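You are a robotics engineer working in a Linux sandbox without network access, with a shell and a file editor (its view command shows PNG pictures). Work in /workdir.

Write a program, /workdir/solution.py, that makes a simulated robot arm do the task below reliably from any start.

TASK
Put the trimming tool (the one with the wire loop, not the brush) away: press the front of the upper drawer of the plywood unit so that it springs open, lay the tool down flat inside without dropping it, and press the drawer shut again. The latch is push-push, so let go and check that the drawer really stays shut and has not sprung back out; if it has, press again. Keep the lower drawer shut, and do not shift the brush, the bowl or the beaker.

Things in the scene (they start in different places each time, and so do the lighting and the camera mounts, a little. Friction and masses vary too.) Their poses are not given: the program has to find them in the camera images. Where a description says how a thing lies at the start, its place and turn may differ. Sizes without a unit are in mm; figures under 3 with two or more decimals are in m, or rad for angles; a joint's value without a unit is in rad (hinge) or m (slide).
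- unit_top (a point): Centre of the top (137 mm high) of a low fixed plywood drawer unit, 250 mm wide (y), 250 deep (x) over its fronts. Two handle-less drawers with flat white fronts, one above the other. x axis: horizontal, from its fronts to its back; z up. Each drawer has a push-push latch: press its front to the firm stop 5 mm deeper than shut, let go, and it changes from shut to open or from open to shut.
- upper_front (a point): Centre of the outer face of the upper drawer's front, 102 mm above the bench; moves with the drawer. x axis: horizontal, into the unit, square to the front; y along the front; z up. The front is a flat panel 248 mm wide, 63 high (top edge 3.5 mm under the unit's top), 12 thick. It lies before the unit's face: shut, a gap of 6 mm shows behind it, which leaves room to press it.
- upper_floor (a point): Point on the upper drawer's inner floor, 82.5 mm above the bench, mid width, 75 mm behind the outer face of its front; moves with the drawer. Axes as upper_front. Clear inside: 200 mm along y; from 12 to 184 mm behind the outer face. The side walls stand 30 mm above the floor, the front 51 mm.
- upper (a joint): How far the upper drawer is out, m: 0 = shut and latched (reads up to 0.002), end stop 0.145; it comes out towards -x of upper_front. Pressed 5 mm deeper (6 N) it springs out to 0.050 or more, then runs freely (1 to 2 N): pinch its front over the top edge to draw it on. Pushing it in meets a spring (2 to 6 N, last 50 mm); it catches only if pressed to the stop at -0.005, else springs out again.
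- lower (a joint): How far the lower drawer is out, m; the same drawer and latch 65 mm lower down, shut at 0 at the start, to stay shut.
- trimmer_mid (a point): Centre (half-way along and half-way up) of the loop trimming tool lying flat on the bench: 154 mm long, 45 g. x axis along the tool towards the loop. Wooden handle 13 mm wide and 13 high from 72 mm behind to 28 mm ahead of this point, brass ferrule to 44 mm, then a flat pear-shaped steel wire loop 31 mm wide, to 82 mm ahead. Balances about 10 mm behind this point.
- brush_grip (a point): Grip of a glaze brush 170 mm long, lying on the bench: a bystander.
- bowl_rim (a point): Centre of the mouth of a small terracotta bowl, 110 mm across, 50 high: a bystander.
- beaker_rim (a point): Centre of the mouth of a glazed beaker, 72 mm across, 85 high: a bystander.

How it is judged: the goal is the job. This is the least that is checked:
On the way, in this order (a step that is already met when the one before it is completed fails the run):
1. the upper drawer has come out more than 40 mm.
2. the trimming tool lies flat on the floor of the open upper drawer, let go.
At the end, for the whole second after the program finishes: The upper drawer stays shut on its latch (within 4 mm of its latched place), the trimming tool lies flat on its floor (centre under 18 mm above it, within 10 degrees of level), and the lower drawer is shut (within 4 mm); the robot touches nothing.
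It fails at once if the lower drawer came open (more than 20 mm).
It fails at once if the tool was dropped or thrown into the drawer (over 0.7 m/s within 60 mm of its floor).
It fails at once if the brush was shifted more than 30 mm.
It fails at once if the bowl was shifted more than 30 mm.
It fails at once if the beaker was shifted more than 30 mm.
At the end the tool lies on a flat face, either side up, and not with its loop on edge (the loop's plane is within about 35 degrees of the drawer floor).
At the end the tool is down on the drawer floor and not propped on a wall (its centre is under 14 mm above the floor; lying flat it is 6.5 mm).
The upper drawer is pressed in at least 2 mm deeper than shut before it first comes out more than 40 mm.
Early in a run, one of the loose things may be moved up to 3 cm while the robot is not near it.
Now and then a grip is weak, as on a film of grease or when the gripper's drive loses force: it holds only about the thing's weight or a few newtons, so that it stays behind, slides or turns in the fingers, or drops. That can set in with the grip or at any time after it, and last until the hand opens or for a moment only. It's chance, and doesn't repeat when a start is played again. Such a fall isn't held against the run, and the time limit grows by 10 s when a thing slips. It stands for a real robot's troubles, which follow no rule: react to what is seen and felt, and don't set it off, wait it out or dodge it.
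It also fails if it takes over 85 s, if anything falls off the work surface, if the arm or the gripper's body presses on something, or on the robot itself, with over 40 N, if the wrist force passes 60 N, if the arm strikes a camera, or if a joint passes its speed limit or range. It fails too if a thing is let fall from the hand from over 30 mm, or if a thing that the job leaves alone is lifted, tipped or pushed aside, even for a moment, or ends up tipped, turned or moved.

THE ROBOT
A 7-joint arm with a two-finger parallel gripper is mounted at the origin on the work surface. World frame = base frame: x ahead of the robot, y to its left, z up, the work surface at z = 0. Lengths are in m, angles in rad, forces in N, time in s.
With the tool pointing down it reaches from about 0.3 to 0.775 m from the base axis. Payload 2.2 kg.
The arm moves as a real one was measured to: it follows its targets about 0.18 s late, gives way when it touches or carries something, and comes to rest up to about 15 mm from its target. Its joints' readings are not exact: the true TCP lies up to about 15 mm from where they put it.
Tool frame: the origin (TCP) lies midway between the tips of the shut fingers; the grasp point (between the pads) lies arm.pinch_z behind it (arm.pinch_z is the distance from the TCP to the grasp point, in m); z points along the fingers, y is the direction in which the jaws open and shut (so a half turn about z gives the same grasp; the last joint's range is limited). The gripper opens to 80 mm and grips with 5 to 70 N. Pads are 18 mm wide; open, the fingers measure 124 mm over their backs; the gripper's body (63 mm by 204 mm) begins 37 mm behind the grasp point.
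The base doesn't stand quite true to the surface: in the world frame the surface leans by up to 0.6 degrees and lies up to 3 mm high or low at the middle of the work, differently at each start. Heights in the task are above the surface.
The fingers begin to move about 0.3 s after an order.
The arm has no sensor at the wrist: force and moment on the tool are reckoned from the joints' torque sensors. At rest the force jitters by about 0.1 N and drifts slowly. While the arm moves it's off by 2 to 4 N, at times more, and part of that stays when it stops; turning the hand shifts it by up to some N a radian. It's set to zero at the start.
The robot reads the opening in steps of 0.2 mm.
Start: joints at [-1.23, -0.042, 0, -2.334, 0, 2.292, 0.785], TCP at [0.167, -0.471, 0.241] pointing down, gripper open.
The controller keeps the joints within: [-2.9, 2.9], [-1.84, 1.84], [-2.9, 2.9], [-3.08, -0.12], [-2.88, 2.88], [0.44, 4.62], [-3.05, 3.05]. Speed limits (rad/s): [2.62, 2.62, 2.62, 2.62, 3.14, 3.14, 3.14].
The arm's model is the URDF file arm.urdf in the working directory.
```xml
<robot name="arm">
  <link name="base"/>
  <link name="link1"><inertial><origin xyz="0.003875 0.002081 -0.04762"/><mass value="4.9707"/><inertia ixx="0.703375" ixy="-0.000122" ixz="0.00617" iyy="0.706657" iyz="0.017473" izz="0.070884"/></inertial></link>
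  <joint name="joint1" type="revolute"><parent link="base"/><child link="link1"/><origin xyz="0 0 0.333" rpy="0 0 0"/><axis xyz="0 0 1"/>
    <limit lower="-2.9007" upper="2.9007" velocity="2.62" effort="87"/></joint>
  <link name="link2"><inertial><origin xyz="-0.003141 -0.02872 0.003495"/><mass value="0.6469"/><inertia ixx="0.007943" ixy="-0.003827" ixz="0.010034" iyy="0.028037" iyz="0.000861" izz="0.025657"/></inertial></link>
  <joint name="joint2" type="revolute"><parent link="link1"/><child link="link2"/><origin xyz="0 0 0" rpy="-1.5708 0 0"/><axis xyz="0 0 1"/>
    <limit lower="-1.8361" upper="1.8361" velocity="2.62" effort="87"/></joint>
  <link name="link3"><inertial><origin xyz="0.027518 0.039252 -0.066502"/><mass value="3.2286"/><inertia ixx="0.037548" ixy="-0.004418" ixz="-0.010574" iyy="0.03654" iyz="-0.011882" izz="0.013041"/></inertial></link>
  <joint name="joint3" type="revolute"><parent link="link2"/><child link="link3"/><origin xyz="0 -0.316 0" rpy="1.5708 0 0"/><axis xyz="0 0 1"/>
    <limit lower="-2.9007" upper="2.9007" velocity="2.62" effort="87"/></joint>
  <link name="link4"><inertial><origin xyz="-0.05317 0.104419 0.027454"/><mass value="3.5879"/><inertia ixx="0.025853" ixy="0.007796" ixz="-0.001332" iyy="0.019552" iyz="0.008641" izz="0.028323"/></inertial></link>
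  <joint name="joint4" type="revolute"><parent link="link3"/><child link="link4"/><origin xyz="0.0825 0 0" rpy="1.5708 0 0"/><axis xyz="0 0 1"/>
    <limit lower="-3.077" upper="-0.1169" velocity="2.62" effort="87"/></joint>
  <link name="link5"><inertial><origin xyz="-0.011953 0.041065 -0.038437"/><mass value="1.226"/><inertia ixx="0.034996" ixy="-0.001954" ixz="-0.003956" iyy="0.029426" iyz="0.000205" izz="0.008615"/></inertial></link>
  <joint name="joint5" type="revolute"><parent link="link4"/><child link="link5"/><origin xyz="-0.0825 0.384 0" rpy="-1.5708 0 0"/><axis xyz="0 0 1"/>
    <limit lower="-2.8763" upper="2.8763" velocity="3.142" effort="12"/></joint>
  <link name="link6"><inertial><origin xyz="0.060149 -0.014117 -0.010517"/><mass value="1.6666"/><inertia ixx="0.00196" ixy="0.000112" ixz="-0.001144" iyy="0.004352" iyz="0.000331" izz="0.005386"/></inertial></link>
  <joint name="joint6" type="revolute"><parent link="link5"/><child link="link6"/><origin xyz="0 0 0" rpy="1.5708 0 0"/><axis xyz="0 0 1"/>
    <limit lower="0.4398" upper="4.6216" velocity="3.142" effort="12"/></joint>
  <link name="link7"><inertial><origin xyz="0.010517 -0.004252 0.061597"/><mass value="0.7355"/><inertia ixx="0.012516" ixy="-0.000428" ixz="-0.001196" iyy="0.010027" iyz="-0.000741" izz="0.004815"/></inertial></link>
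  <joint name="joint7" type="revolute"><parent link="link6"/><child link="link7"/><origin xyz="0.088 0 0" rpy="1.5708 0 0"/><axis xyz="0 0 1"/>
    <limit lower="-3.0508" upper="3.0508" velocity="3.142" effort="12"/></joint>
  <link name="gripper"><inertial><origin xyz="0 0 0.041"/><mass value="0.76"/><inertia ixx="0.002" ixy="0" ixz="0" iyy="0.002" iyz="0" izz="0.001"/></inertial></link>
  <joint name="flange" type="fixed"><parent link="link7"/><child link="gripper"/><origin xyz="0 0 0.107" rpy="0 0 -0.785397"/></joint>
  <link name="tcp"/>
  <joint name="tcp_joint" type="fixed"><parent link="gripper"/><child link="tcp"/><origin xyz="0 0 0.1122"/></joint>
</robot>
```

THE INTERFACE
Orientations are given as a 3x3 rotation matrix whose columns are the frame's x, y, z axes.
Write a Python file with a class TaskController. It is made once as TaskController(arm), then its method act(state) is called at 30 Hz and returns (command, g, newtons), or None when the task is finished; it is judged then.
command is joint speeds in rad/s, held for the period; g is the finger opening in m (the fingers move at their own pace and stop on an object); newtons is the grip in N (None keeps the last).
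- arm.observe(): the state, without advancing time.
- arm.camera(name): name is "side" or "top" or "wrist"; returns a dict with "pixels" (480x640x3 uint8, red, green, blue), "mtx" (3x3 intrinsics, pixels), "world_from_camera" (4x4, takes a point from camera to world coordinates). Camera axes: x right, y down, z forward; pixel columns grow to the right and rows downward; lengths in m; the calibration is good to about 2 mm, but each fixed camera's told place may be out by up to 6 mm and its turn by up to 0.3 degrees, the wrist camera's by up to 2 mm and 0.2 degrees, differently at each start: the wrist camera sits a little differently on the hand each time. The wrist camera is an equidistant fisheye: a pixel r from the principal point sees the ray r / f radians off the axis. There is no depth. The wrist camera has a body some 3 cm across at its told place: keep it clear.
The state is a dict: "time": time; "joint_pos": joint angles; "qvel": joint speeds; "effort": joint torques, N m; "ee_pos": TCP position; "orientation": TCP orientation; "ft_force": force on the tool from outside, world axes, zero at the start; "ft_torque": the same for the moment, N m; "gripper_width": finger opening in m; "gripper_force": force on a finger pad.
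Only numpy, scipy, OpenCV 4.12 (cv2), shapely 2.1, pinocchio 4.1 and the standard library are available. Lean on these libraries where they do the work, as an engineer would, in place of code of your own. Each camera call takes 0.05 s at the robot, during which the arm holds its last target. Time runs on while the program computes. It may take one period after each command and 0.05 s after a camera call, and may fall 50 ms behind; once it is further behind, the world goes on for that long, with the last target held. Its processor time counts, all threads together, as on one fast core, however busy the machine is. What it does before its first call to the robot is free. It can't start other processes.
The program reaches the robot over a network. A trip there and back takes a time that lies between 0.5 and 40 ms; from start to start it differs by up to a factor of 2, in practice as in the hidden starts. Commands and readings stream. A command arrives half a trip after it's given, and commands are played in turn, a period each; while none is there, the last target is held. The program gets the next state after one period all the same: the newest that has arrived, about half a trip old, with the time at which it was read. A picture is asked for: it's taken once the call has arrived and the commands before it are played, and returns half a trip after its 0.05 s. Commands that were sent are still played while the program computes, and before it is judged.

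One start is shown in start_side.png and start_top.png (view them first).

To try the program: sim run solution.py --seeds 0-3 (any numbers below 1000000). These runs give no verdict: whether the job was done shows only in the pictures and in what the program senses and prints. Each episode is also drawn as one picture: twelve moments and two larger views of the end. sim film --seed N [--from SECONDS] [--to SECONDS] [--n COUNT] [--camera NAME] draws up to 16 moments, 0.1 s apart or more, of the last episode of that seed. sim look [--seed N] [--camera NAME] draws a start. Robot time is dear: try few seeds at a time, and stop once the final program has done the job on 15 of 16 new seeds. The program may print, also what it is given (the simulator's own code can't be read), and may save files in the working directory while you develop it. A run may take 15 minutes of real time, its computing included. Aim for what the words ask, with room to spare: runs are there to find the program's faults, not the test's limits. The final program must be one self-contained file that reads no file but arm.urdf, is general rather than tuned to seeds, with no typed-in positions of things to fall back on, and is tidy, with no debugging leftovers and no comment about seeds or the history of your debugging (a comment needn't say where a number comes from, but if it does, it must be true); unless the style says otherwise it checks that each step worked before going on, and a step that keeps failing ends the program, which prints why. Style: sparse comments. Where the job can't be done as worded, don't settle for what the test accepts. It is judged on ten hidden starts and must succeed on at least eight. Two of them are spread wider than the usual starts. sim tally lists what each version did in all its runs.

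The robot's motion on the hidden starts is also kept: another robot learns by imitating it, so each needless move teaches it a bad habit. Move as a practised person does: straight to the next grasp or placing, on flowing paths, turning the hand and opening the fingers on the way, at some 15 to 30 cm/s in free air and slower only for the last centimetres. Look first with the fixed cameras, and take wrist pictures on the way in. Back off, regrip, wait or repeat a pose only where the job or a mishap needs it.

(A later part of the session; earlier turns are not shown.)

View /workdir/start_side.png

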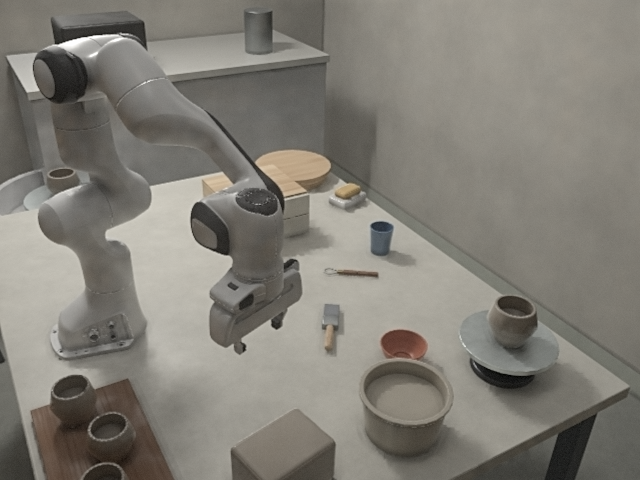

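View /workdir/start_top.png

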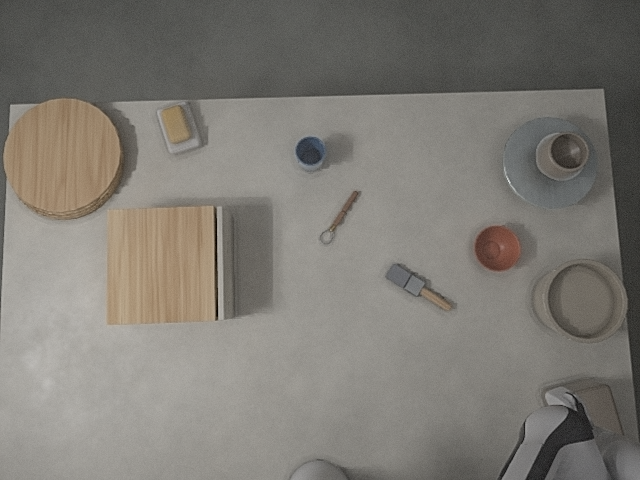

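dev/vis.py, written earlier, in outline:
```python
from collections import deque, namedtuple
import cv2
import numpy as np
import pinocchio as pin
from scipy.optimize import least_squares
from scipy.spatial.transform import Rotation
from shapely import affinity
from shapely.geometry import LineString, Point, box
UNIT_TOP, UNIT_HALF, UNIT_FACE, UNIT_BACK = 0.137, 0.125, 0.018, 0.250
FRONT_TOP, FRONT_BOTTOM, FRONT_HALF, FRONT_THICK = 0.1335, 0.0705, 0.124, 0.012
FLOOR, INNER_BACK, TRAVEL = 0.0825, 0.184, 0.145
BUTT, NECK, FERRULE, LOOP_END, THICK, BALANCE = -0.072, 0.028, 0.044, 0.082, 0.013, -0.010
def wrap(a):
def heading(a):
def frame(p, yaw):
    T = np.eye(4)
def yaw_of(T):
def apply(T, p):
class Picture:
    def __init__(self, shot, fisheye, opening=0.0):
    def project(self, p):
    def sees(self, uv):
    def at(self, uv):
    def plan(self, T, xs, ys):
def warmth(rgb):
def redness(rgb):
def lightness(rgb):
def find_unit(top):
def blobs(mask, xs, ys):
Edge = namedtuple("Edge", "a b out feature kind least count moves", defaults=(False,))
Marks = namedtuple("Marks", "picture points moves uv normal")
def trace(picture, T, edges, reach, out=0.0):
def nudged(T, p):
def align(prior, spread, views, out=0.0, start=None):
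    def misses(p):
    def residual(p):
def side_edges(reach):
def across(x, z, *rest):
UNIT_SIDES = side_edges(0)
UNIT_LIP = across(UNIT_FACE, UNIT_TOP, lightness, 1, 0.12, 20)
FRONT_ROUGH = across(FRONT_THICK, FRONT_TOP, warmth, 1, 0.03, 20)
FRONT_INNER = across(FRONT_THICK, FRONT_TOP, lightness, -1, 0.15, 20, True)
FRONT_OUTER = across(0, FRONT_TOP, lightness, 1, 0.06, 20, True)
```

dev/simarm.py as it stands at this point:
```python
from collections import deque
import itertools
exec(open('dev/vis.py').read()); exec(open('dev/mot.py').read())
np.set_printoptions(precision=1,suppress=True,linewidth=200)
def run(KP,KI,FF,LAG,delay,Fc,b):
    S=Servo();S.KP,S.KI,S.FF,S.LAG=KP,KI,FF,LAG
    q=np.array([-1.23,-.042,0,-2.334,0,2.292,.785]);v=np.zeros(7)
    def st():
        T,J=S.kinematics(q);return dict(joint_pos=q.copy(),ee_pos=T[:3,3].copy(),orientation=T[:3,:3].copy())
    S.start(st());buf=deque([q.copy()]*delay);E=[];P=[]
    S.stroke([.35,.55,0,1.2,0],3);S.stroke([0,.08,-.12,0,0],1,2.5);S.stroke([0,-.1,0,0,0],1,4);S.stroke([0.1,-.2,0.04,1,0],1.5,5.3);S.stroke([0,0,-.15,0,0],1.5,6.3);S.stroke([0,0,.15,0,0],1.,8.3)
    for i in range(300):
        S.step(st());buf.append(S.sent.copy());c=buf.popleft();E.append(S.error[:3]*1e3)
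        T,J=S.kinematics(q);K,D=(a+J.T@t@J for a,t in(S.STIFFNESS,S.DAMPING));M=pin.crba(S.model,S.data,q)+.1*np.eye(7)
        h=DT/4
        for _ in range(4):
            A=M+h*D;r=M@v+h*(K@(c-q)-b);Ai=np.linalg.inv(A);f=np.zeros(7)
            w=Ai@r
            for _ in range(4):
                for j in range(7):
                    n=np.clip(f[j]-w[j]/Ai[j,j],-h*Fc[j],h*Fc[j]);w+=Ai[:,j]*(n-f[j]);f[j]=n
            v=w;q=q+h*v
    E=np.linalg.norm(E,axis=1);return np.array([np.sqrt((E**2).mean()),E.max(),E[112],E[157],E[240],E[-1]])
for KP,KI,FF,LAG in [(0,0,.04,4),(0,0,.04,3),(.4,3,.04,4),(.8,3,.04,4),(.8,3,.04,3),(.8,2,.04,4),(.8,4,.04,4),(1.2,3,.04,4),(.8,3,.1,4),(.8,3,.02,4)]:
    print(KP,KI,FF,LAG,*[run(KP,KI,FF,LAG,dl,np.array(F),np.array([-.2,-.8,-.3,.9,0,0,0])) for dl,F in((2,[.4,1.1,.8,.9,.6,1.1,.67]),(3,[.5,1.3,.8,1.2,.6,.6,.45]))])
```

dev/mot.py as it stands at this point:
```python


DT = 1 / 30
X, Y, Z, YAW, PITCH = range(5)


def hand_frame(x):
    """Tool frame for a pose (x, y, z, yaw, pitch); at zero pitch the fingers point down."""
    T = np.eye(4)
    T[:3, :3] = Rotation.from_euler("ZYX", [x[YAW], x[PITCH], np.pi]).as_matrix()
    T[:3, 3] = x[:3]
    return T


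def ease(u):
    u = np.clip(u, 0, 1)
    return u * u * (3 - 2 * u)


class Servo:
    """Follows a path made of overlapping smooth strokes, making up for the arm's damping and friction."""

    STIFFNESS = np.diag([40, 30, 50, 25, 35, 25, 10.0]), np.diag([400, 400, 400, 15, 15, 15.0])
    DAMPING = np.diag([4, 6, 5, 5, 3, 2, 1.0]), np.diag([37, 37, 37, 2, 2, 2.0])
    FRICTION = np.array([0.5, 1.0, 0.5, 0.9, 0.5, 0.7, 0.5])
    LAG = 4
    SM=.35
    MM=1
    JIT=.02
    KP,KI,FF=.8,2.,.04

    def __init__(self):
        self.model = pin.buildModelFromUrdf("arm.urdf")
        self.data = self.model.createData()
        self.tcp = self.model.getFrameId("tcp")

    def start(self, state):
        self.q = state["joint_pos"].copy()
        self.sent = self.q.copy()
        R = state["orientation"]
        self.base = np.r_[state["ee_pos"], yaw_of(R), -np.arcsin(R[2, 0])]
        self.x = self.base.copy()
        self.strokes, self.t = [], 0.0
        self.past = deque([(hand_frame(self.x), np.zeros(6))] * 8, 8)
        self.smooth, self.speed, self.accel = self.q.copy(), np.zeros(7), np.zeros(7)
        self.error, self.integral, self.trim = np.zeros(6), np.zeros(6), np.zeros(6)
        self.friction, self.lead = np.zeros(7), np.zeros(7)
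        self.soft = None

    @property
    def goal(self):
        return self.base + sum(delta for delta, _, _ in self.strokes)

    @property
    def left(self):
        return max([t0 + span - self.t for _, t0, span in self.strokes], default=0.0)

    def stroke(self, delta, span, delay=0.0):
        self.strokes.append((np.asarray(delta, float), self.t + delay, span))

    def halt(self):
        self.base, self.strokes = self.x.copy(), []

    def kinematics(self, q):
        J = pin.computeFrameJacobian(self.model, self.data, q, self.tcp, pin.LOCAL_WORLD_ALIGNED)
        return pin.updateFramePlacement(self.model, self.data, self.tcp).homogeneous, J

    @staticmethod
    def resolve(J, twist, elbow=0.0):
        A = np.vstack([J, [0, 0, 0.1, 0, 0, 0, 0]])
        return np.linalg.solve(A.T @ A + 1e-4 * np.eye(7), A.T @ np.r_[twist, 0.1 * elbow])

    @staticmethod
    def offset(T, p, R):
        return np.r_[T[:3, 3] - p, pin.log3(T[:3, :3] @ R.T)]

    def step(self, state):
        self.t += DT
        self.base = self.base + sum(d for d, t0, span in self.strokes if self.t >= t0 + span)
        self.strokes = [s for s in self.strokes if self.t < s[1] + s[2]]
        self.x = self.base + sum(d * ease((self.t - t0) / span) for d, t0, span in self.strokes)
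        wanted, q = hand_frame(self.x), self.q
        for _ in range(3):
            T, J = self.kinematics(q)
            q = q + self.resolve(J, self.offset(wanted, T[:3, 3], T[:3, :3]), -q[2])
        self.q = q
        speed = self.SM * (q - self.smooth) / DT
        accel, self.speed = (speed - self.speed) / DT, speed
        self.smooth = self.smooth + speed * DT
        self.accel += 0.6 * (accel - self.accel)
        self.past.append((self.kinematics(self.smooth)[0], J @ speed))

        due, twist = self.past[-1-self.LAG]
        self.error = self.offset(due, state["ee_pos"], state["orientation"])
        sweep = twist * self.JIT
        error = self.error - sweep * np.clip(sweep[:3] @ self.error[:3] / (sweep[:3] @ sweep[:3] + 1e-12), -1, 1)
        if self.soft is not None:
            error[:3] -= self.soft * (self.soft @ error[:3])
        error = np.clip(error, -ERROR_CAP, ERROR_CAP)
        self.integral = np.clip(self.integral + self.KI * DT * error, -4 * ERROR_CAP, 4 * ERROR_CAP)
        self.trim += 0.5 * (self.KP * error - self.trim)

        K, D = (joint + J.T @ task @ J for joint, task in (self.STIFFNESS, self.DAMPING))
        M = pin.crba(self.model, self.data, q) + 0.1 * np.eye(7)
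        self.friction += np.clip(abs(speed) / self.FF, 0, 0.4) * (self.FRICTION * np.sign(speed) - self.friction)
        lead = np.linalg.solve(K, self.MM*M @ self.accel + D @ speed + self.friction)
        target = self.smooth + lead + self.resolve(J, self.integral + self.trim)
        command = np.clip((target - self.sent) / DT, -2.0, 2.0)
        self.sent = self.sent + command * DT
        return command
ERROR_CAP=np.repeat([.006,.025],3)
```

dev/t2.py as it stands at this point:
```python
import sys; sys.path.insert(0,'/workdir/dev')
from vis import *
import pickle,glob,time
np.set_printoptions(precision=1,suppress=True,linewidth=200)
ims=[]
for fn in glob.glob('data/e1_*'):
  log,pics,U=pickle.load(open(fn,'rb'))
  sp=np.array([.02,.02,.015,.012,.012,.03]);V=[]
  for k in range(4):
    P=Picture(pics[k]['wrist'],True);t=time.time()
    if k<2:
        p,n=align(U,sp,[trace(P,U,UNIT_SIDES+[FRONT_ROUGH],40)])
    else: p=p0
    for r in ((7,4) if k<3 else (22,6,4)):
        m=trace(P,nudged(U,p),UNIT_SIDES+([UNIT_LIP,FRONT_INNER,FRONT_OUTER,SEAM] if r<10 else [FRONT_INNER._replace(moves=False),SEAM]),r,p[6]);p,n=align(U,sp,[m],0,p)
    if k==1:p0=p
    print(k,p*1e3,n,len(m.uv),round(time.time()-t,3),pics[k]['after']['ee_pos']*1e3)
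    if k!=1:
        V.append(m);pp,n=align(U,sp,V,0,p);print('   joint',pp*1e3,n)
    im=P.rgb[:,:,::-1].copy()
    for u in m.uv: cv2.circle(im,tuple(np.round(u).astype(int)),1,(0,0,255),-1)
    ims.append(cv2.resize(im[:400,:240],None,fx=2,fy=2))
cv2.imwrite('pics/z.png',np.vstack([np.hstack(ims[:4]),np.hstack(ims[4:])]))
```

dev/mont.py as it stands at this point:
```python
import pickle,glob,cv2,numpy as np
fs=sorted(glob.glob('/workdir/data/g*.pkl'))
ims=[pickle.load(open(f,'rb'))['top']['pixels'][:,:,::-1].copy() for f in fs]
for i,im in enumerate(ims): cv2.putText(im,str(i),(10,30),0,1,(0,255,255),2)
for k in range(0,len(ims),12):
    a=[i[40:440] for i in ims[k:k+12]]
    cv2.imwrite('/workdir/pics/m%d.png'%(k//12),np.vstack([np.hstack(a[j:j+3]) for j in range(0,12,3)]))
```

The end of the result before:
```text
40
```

```bash
cd /workdir; python3 - <<'E'
s=open('dev/mot.py').read()
a=s.index("        speed = self.SM");b=s.index("        due, twist")
s=s[:a]+'''        before, here = self.smooth
        after = here + self.SM * (q - here)
        self.smooth = here, after
        speed, self.accel = (after - before) / (2 * DT), (after - 2 * here + before) / DT ** 2
        self.past.append((self.kinematics(here)[0], J @ speed))

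'''+s[b:]
s=s.replace("target = self.smooth +","target = here +").replace("self.smooth, self.speed, self.accel = self.q.copy(), np.zeros(7), np.zeros(7)","self.smooth = self.q, self.q").replace("SM=.35","SM=.4")
open('dev/mot2.py','w').write(s)
s=open('dev/simarm.py').read().replace('mot.py','mot2.py')
open('dev/simarm2.py','w').write(s)
E
python3 dev/simarm2.py
cat >> dev/vis.py <<'E'


def tint(rgb):
    return (rgb[..., 0] - rgb[..., 1]) / 255


def find_trimmer(picture, plane, xs, ys):
    """The trimmer's frame on the xy plane of `plane`, found as a reddish bar of the right size with a brass end."""
    rgb = cv2.blur(picture.plan(plane, xs, ys), (3, 3))
    red = redness(rgb)
    step = xs[1] - xs[0]
    disc = cv2.getStructuringElement(cv2.MORPH_ELLIPSE, (2 * round(0.012 / step) + 1,) * 2)
    i, j = np.nonzero(cv2.morphologyEx(red, cv2.MORPH_TOPHAT, disc)[::2, ::2] > 0.025)
    if not len(i):
        return None
    keep = np.argsort(-red[2 * i, 2 * j])[:1500]
    centres = np.c_[j, i][keep].astype(np.float32) * 2
    along = np.r_[np.linspace(-0.053, 0.053, 11), -0.066, 0.066] / step

    def sample(image, centres, a, side):
        offsets = np.outer(along, [np.sin(a), np.cos(a)]) + np.array([np.cos(a), -np.sin(a)]) * side / step
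        return cv2.remap(image, centres[:, None] + offsets.astype(np.float32), None, cv2.INTER_LINEAR)

    best = (0,)
    for a in np.radians(np.arange(0, 180, 5)):
        ridge = sample(red, centres, a, 0) - np.maximum(sample(red, centres, a, -0.012), sample(red, centres, a, 0.012))
        ridge = np.clip(ridge / 0.025, 0, 1)
        score = ridge[:, :11].mean(1) - 0.15 * ridge[:, 11:].sum(1)
        best = max(best, (score.max(), a, *centres[score.argmax()]))
    if best[0] < 0.75:
        return None
    score, a, j, i = best
    T = plane @ frame([xs[0] + i * step, ys[0] + j * step, 0], a)
    us, vs = np.arange(-0.07, 0.0701, 0.001), np.arange(-0.014, 0.0141, 0.001)
    for _ in range(2):
        red = redness(cv2.blur(picture.plan(T, us, vs), (3, 3)))
        mass = np.clip((red - np.maximum(red[:, :1], red[:, -1:])) / 0.015 - 0.7, 0, 1)
        m = cv2.moments(mass)
        T = T @ frame([us[0] + m["m01"] / m["m00"] * 0.001, vs[0] + m["m10"] / m["m00"] * 0.001, 0], m["mu11"] / m["mu02"])
    ends = picture.plan(T, np.r_[-0.054:-0.045:0.002, 0.046:0.055:0.002], np.array([-0.002, 0, 0.002])).reshape(2, -1, 3).mean(1)
    yellow = (ends[:, 1] - ends[:, 2]) / (ends[:, 0] - ends[:, 2] + 3)
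    if yellow[0] > yellow[1]:
        T = T @ frame([0, 0, 0], np.pi)
    find_trimmer.dbg=score,yellow
    return T @ frame([-(BUTT + FERRULE) / 2, 0, 0], 0)


def find_bystanders(top):
    """Outline and height of the beaker, the bowl and the brush, as far as they show."""
    xs, ys = np.arange(0.2, 1.0, 0.003), np.arange(-0.65, 0.4, 0.003)
    found = {}
    rgb = cv2.blur(top.plan(frame([0, 0, 0.05], 0), xs, ys), (3, 3))
    warm, red = warmth(rgb), redness(rgb)
    warm, red = warm - np.median(warm), red - np.median(red)
    for name, mask, radius, height in (("beaker", warm < -0.04, 0.036, 0.085), ("bowl", red > 0.1, 0.055, 0.05)):
        for c, _, length, width in blobs(mask, xs, ys):
            if 1.2 * radius < width and length < 2.5 * radius:
                found[name] = Point(c).buffer(radius + 0.002, 6), height
    warm = warmth(cv2.blur(top.plan(frame([0, 0, 0.01], 0), xs, ys), (2, 2)))
    best = 0.1
    for c, a, length, width in blobs(warm - np.median(warm) > 0.045, xs, ys):
        if 0.065 < length < 0.095 and 0.016 < width < 0.03:
            for T in (frame([*c, 0.01], a), frame([*c, 0.01], a + np.pi)):
                light = lightness(top.plan(T, np.arange(0.09, 0.125, 0.004), np.array([-0.04, -0.01, 0, 0.01, 0.04]))).mean(0)
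                bristles = light[[0, -1]].mean() - light[1:-1].mean()
                if bristles > best:
                    best = bristles
                    outline = box(-0.042, -0.012, 0.04, 0.012).union(box(0.036, -0.025, 0.132, 0.025))
                    found["brush"] = affinity.affine_transform(outline, [*T[:2, :2].ravel(), *c]), 0.022
    find_bystanders.dbg=best
    return found
E
cat > dev/t4.py <<'E'
import sys; sys.path.insert(0,'/workdir/dev')
from vis import *
import pickle,glob,time
np.set_printoptions(precision=3,suppress=True)
D=[pickle.load(open(f,'rb'))['top'] for f in sorted(glob.glob('/workdir/data/g*.pkl'))]
for f in sorted(glob.glob('looks/*.png')): D.append(dict(D[9],pixels=cv2.imread(f)[:,:,::-1].copy()))
ims=[]
for k,d in enumerate(D):
    top=Picture(d,False);t=time.time();U=find_unit(top)
    t0=time.time();T=find_trimmer(top,frame([0,0,.0065],0),np.arange(.2,.9,.002),np.arange(-.55,.35,.002));t1=time.time();B=find_bystanders(top);t2=time.time()
    print(k,U is not None,T is not None,find_trimmer.dbg[0],find_trimmer.dbg[1],list(B),'%.2f'%find_bystanders.dbg,'%.3f %.3f %.3f'%(t0-t,t1-t0,t2-t1))
    im=top.rgb[:,:,::-1].copy()
    def line(p,c): cv2.polylines(im,[np.round(top.project(np.array(p))).astype(np.int32)],False,c,1)
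    line(apply(T,[[BUTT,.01,0],[BUTT,-.01,0],[LOOP_END,-.016,0]]),(0,255,0))
    line(apply(U,[[.25,-.125,.137],[0,-.125,.137],[0,.125,.137],[-.145,.125,.137],[-.145,-.125,.137]]),(0,255,255))
    for g,h in B.values(): line([[x,y,h] for x,y in g.exterior.coords],(255,0,255))
    im=im[50:370,150:530].copy();cv2.putText(im,str(k),(5,310),0,.7,(0,255,255),2);ims.append(im)
ims.append(im*0)
for n,(a,b) in enumerate([(0,25),(25,45),(45,65)]):
    cv2.imwrite('pics/m%d.png'%n,np.vstack([np.hstack(ims[j:j+5]) for j in range(a,b,5)]))
E
python3 dev/t4.py
```

```text
0 0 0.04 4 [ 9.7 18.6  3.3  3.3  3.1  3.6] [4.8 8.5 3.9 3.9 3.6 3.8]
0 0 0.04 3 [4.7 8.3 3.2 3.3 3.  3.6] [4.4 6.8 3.7 3.9 3.5 3.8]
0.4 3 0.04 4 [4.9 8.1 7.9 3.1 4.1 0.7] [3.3 7.4 1.4 1.1 0.6 0.4]
0.8 3 0.04 4 [4.7 8.2 6.9 1.9 3.9 0.6] [3.4 7.8 2.9 0.7 0.6 0.3]
0.8 3 0.04 3 [3.2 6.3 2.  0.6 1.3 0.5] [2.9 5.5 2.7 1.3 0.2 0.1]
0.8 2 0.04 4 [5.1 9.1 6.2 1.1 3.3 0.5] [3.4 7.7 1.9 0.4 0.6 0.4]
0.8 4 0.04 4 [4.6 8.3 7.2 3.  4.5 1.6] [3.7 7.8 4.6 0.9 1.  0.5]
1.2 3 0.04 4 [4.7 9.4 5.8 4.2 3.5 0.9] [4.  8.2 2.3 1.2 1.8 0.7]
0.8 3 0.1 4 [4.7 8.3 6.9 1.7 3.9 0.6] [3.5 8.  2.7 0.9 0.6 0.3]
0.8 3 0.02 4 [4.7 8.3 6.9 2.  3.9 0.6] [3.3 7.5 2.5 0.7 0.5 0.2]
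0 True True 0.9734737 [0.545 0.342] ['beaker', 'bowl', 'brush'] 0.35 0.069 0.026 0.025
1 True True 0.987466 [0.567 0.362] ['beaker', 'bowl', 'brush'] 0.41 0.056 0.024 0.024
2 True True 0.9787957 [0.522 0.372] ['beaker', 'bowl', 'brush'] 0.51 0.056 0.023 0.024
3 True True 0.98537916 [0.56  0.382] ['beaker', 'bowl', 'brush'] 0.32 0.060 0.024 0.023
4 True True 1.0 [0.333 0.535] ['beaker', 'bowl', 'brush'] 0.43 0.055 0.025 0.022
5 True True 0.9954838 [0.62  0.361] ['beaker', 'bowl', 'brush'] 0.42 0.055 0.023 0.023
6 True True 0.9784712 [0.353 0.555] ['beaker', 'bowl', 'brush'] 0.35 0.056 0.021 0.022
7 True True 0.98906696 [0.338 0.564] ['beaker', 'bowl', 'brush'] 0.43 0.056 0.025 0.023
8 True True 0.98523825 [0.376 0.583] ['beaker', 'bowl', 'brush'] 0.40 0.056 0.024 0.022
9 True True 0.9826346 [0.574 0.41 ] ['beaker', 'bowl', 'brush'] 0.31 0.055 0.023 0.023
10 True True 0.9850114 [0.343 0.531] ['beaker', 'bowl', 'brush'] 0.37 0.056 0.023 0.022
11 True True 0.9894048 [0.57  0.406] ['beaker', 'bowl', 'brush'] 0.32 0.054 0.023 0.021
12 True True 0.9594662 [0.371 0.552] ['beaker', 'bowl', 'brush'] 0.36 0.054 0.022 0.021
13 True True 0.9709709 [0.548 0.329] ['beaker', 'bowl', 'brush'] 0.35 0.054 0.020 0.021
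14 True True 0.984861 [0.519 0.345] ['beaker', 'bowl', 'brush'] 0.40 0.055 0.021 0.022
15 True True 0.9944362 [0.544 0.34 ] ['beaker', 'bowl', 'brush'] 0.48 0.057 0.023 0.023
16 True True 0.9732973 [0.352 0.599] ['beaker', 'bowl', 'brush'] 0.38 0.056 0.024 0.022
17 True True 0.9925956 [0.343 0.517] ['beaker', 'bowl', 'brush'] 0.40 0.057 0.022 0.022
18 True True 0.9878922 [0.564 0.399] ['beaker', 'bowl', 'brush'] 0.35 0.056 0.024 0.022
19 True True 0.98758745 [0.32  0.479] ['beaker', 'bowl', 'brush'] 0.34 0.056 0.023 0.022
20 True True 0.9920101 [0.331 0.497] ['beaker', 'brush'] 0.51 0.056 0.022 0.021
21 True True 0.994685 [0.525 0.362] ['beaker', 'bowl', 'brush'] 0.37 0.057 0.023 0.023
22 True True 0.9936514 [0.596 0.322] ['beaker', 'bowl', 'brush'] 0.47 0.055 0.022 0.022
23 True True 0.9942808 [0.592 0.39 ] ['beaker', 'bowl', 'brush'] 0.37 0.056 0.024 0.023
24 True True 0.99701995 [0.559 0.38 ] ['beaker', 'bowl', 'brush'] 0.32 0.055 0.021 0.024
25 True True 0.97994536 [0.56 0.36] ['beaker', 'bowl', 'brush'] 0.44 0.058 0.024 0.023
26 True True 0.98588175 [0.354 0.517] ['beaker', 'bowl', 'brush'] 0.44 0.055 0.021 0.022
27 True True 0.97400075 [0.563 0.38 ] ['beaker', 'bowl', 'brush'] 0.43 0.055 0.025 0.023
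28 True True 0.98912764 [0.316 0.531] ['beaker', 'bowl', 'brush'] 0.39 0.056 0.023 0.023
29 True True 0.9889139 [0.357 0.568] ['beaker', 'bowl', 'brush'] 0.50 0.057 0.027 0.022
30 True True 0.9940493 [0.588 0.413] ['beaker', 'bowl', 'brush'] 0.36 0.057 0.025 0.024
31 True True 0.9812551 [0.372 0.59 ] ['beaker', 'bowl', 'brush'] 0.42 0.059 0.023 0.024
32 True True 0.99970776 [0.377 0.565] ['beaker', 'bowl', 'brush'] 0.48 0.058 0.025 0.024
33 True True 0.9970414 [0.482 0.269] ['beaker', 'bowl', 'brush'] 0.37 0.056 0.025 0.024
34 True True 0.98157924 [0.553 0.339] ['beaker', 'bowl', 'brush'] 0.49 0.057 0.025 0.023
35 True True 0.99195886 [0.403 0.588] ['beaker', 'bowl', 'brush'] 0.39 0.055 0.025 0.023
36 True True 0.98588413 [0.35  0.482] ['beaker', 'bowl', 'brush'] 0.50 0.056 0.024 0.023
37 True True 0.9837892 [0.561 0.367] ['beaker', 'bowl', 'brush'] 0.29 0.055 0.025 0.023
38 True True 0.981057 [0.57  0.372] ['beaker', 'bowl', 'brush'] 0.46 0.056 0.024 0.023
39 True True 0.97213995 [0.556 0.377] ['beaker', 'bowl', 'brush'] 0.42 0.055 0.023 0.023
40 True True 0.97545993 [0.325 0.484] ['beaker', 'bowl', 'brush'] 0.31 0.054 0.021 0.022
41 True True 0.98323107 [0.536 0.366] ['beaker', 'bowl', 'brush'] 0.54 0.056 0.023 0.023
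42 True True 0.98272234 [0.543 0.377] ['beaker', 'bowl', 'brush'] 0.36 0.055 0.025 0.023
43 True True 0.97962785 [0.597 0.365] ['beaker', 'bowl', 'brush'] 0.38 0.055 0.023 0.024
44 True True 1.0 [0.356 0.49 ] ['beaker', 'bowl', 'brush'] 0.43 0.055 0.026 0.023
45 True True 0.973941 [0.501 0.347] ['beaker', 'bowl', 'brush'] 0.38 0.054 0.022 0.023
46 True True 0.9789441 [0.326 0.52 ] ['beaker', 'bowl', 'brush'] 0.33 0.056 0.022 0.023
47 True True 0.99921745 [0.523 0.348] ['beaker', 'bowl', 'brush'] 0.45 0.056 0.024 0.023
48 True True 0.98069257 [0.509 0.351] ['beaker', 'bowl', 'brush'] 0.54 0.056 0.024 0.023
49 True True 0.97368246 [0.518 0.354] ['beaker', 'bowl', 'brush'] 0.29 0.055 0.021 0.024
50 True True 0.99159205 [0.341 0.564] ['beaker', 'bowl', 'brush'] 0.50 0.056 0.023 0.023
51 True True 0.99910367 [0.295 0.484] ['beaker', 'bowl', 'brush'] 0.48 0.055 0.022 0.023
52 True True 0.99391264 [0.38  0.552] ['beaker', 'bowl', 'brush'] 0.45 0.056 0.024 0.023
53 True True 0.97732013 [0.362 0.548] ['beaker', 'bowl', 'brush'] 0.42 0.055 0.024 0.024
54 True True 0.969888 [0.405 0.572] ['beaker', 'bowl', 'brush'] 0.39 0.056 0.023 0.023
55 True True 0.9706143 [0.552 0.337] ['beaker', 'bowl', 'brush'] 0.52 0.055 0.025 0.024
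56 True True 0.97623855 [0.571 0.353] ['beaker', 'bowl', 'brush'] 0.36 0.054 0.022 0.024
57 True True 0.9773662 [0.558 0.306] ['beaker', 'bowl', 'brush'] 0.43 0.055 0.022 0.023
58 True True 0.9867413 [0.401 0.629] ['beaker', 'bowl', 'brush'] 0.33 0.055 0.022 0.023
59 True True 0.979273 [0.339 0.51 ] ['beaker', 'bowl', 'brush'] 0.64 0.054 0.024 0.023
60 True True 0.9715014 [0.364 0.524] ['beaker', 'bowl', 'brush'] 0.32 0.055 0.023 0.023
61 True True 0.9906373 [0.525 0.34 ] ['beaker', 'bowl', 'brush'] 0.36 0.055 0.024 0.024
62 True True 0.9845571 [0.47  0.335] ['beaker', 'bowl', 'brush'] 0.34 0.055 0.021 0.023
63 True True 0.97379977 [0.538 0.409] ['beaker', 'bowl', 'brush'] 0.41 0.055 0.022 0.022
```

View /workdir/pics/m0.png

View /workdir/pics/m1.png

View /workdir/pics/m2.png

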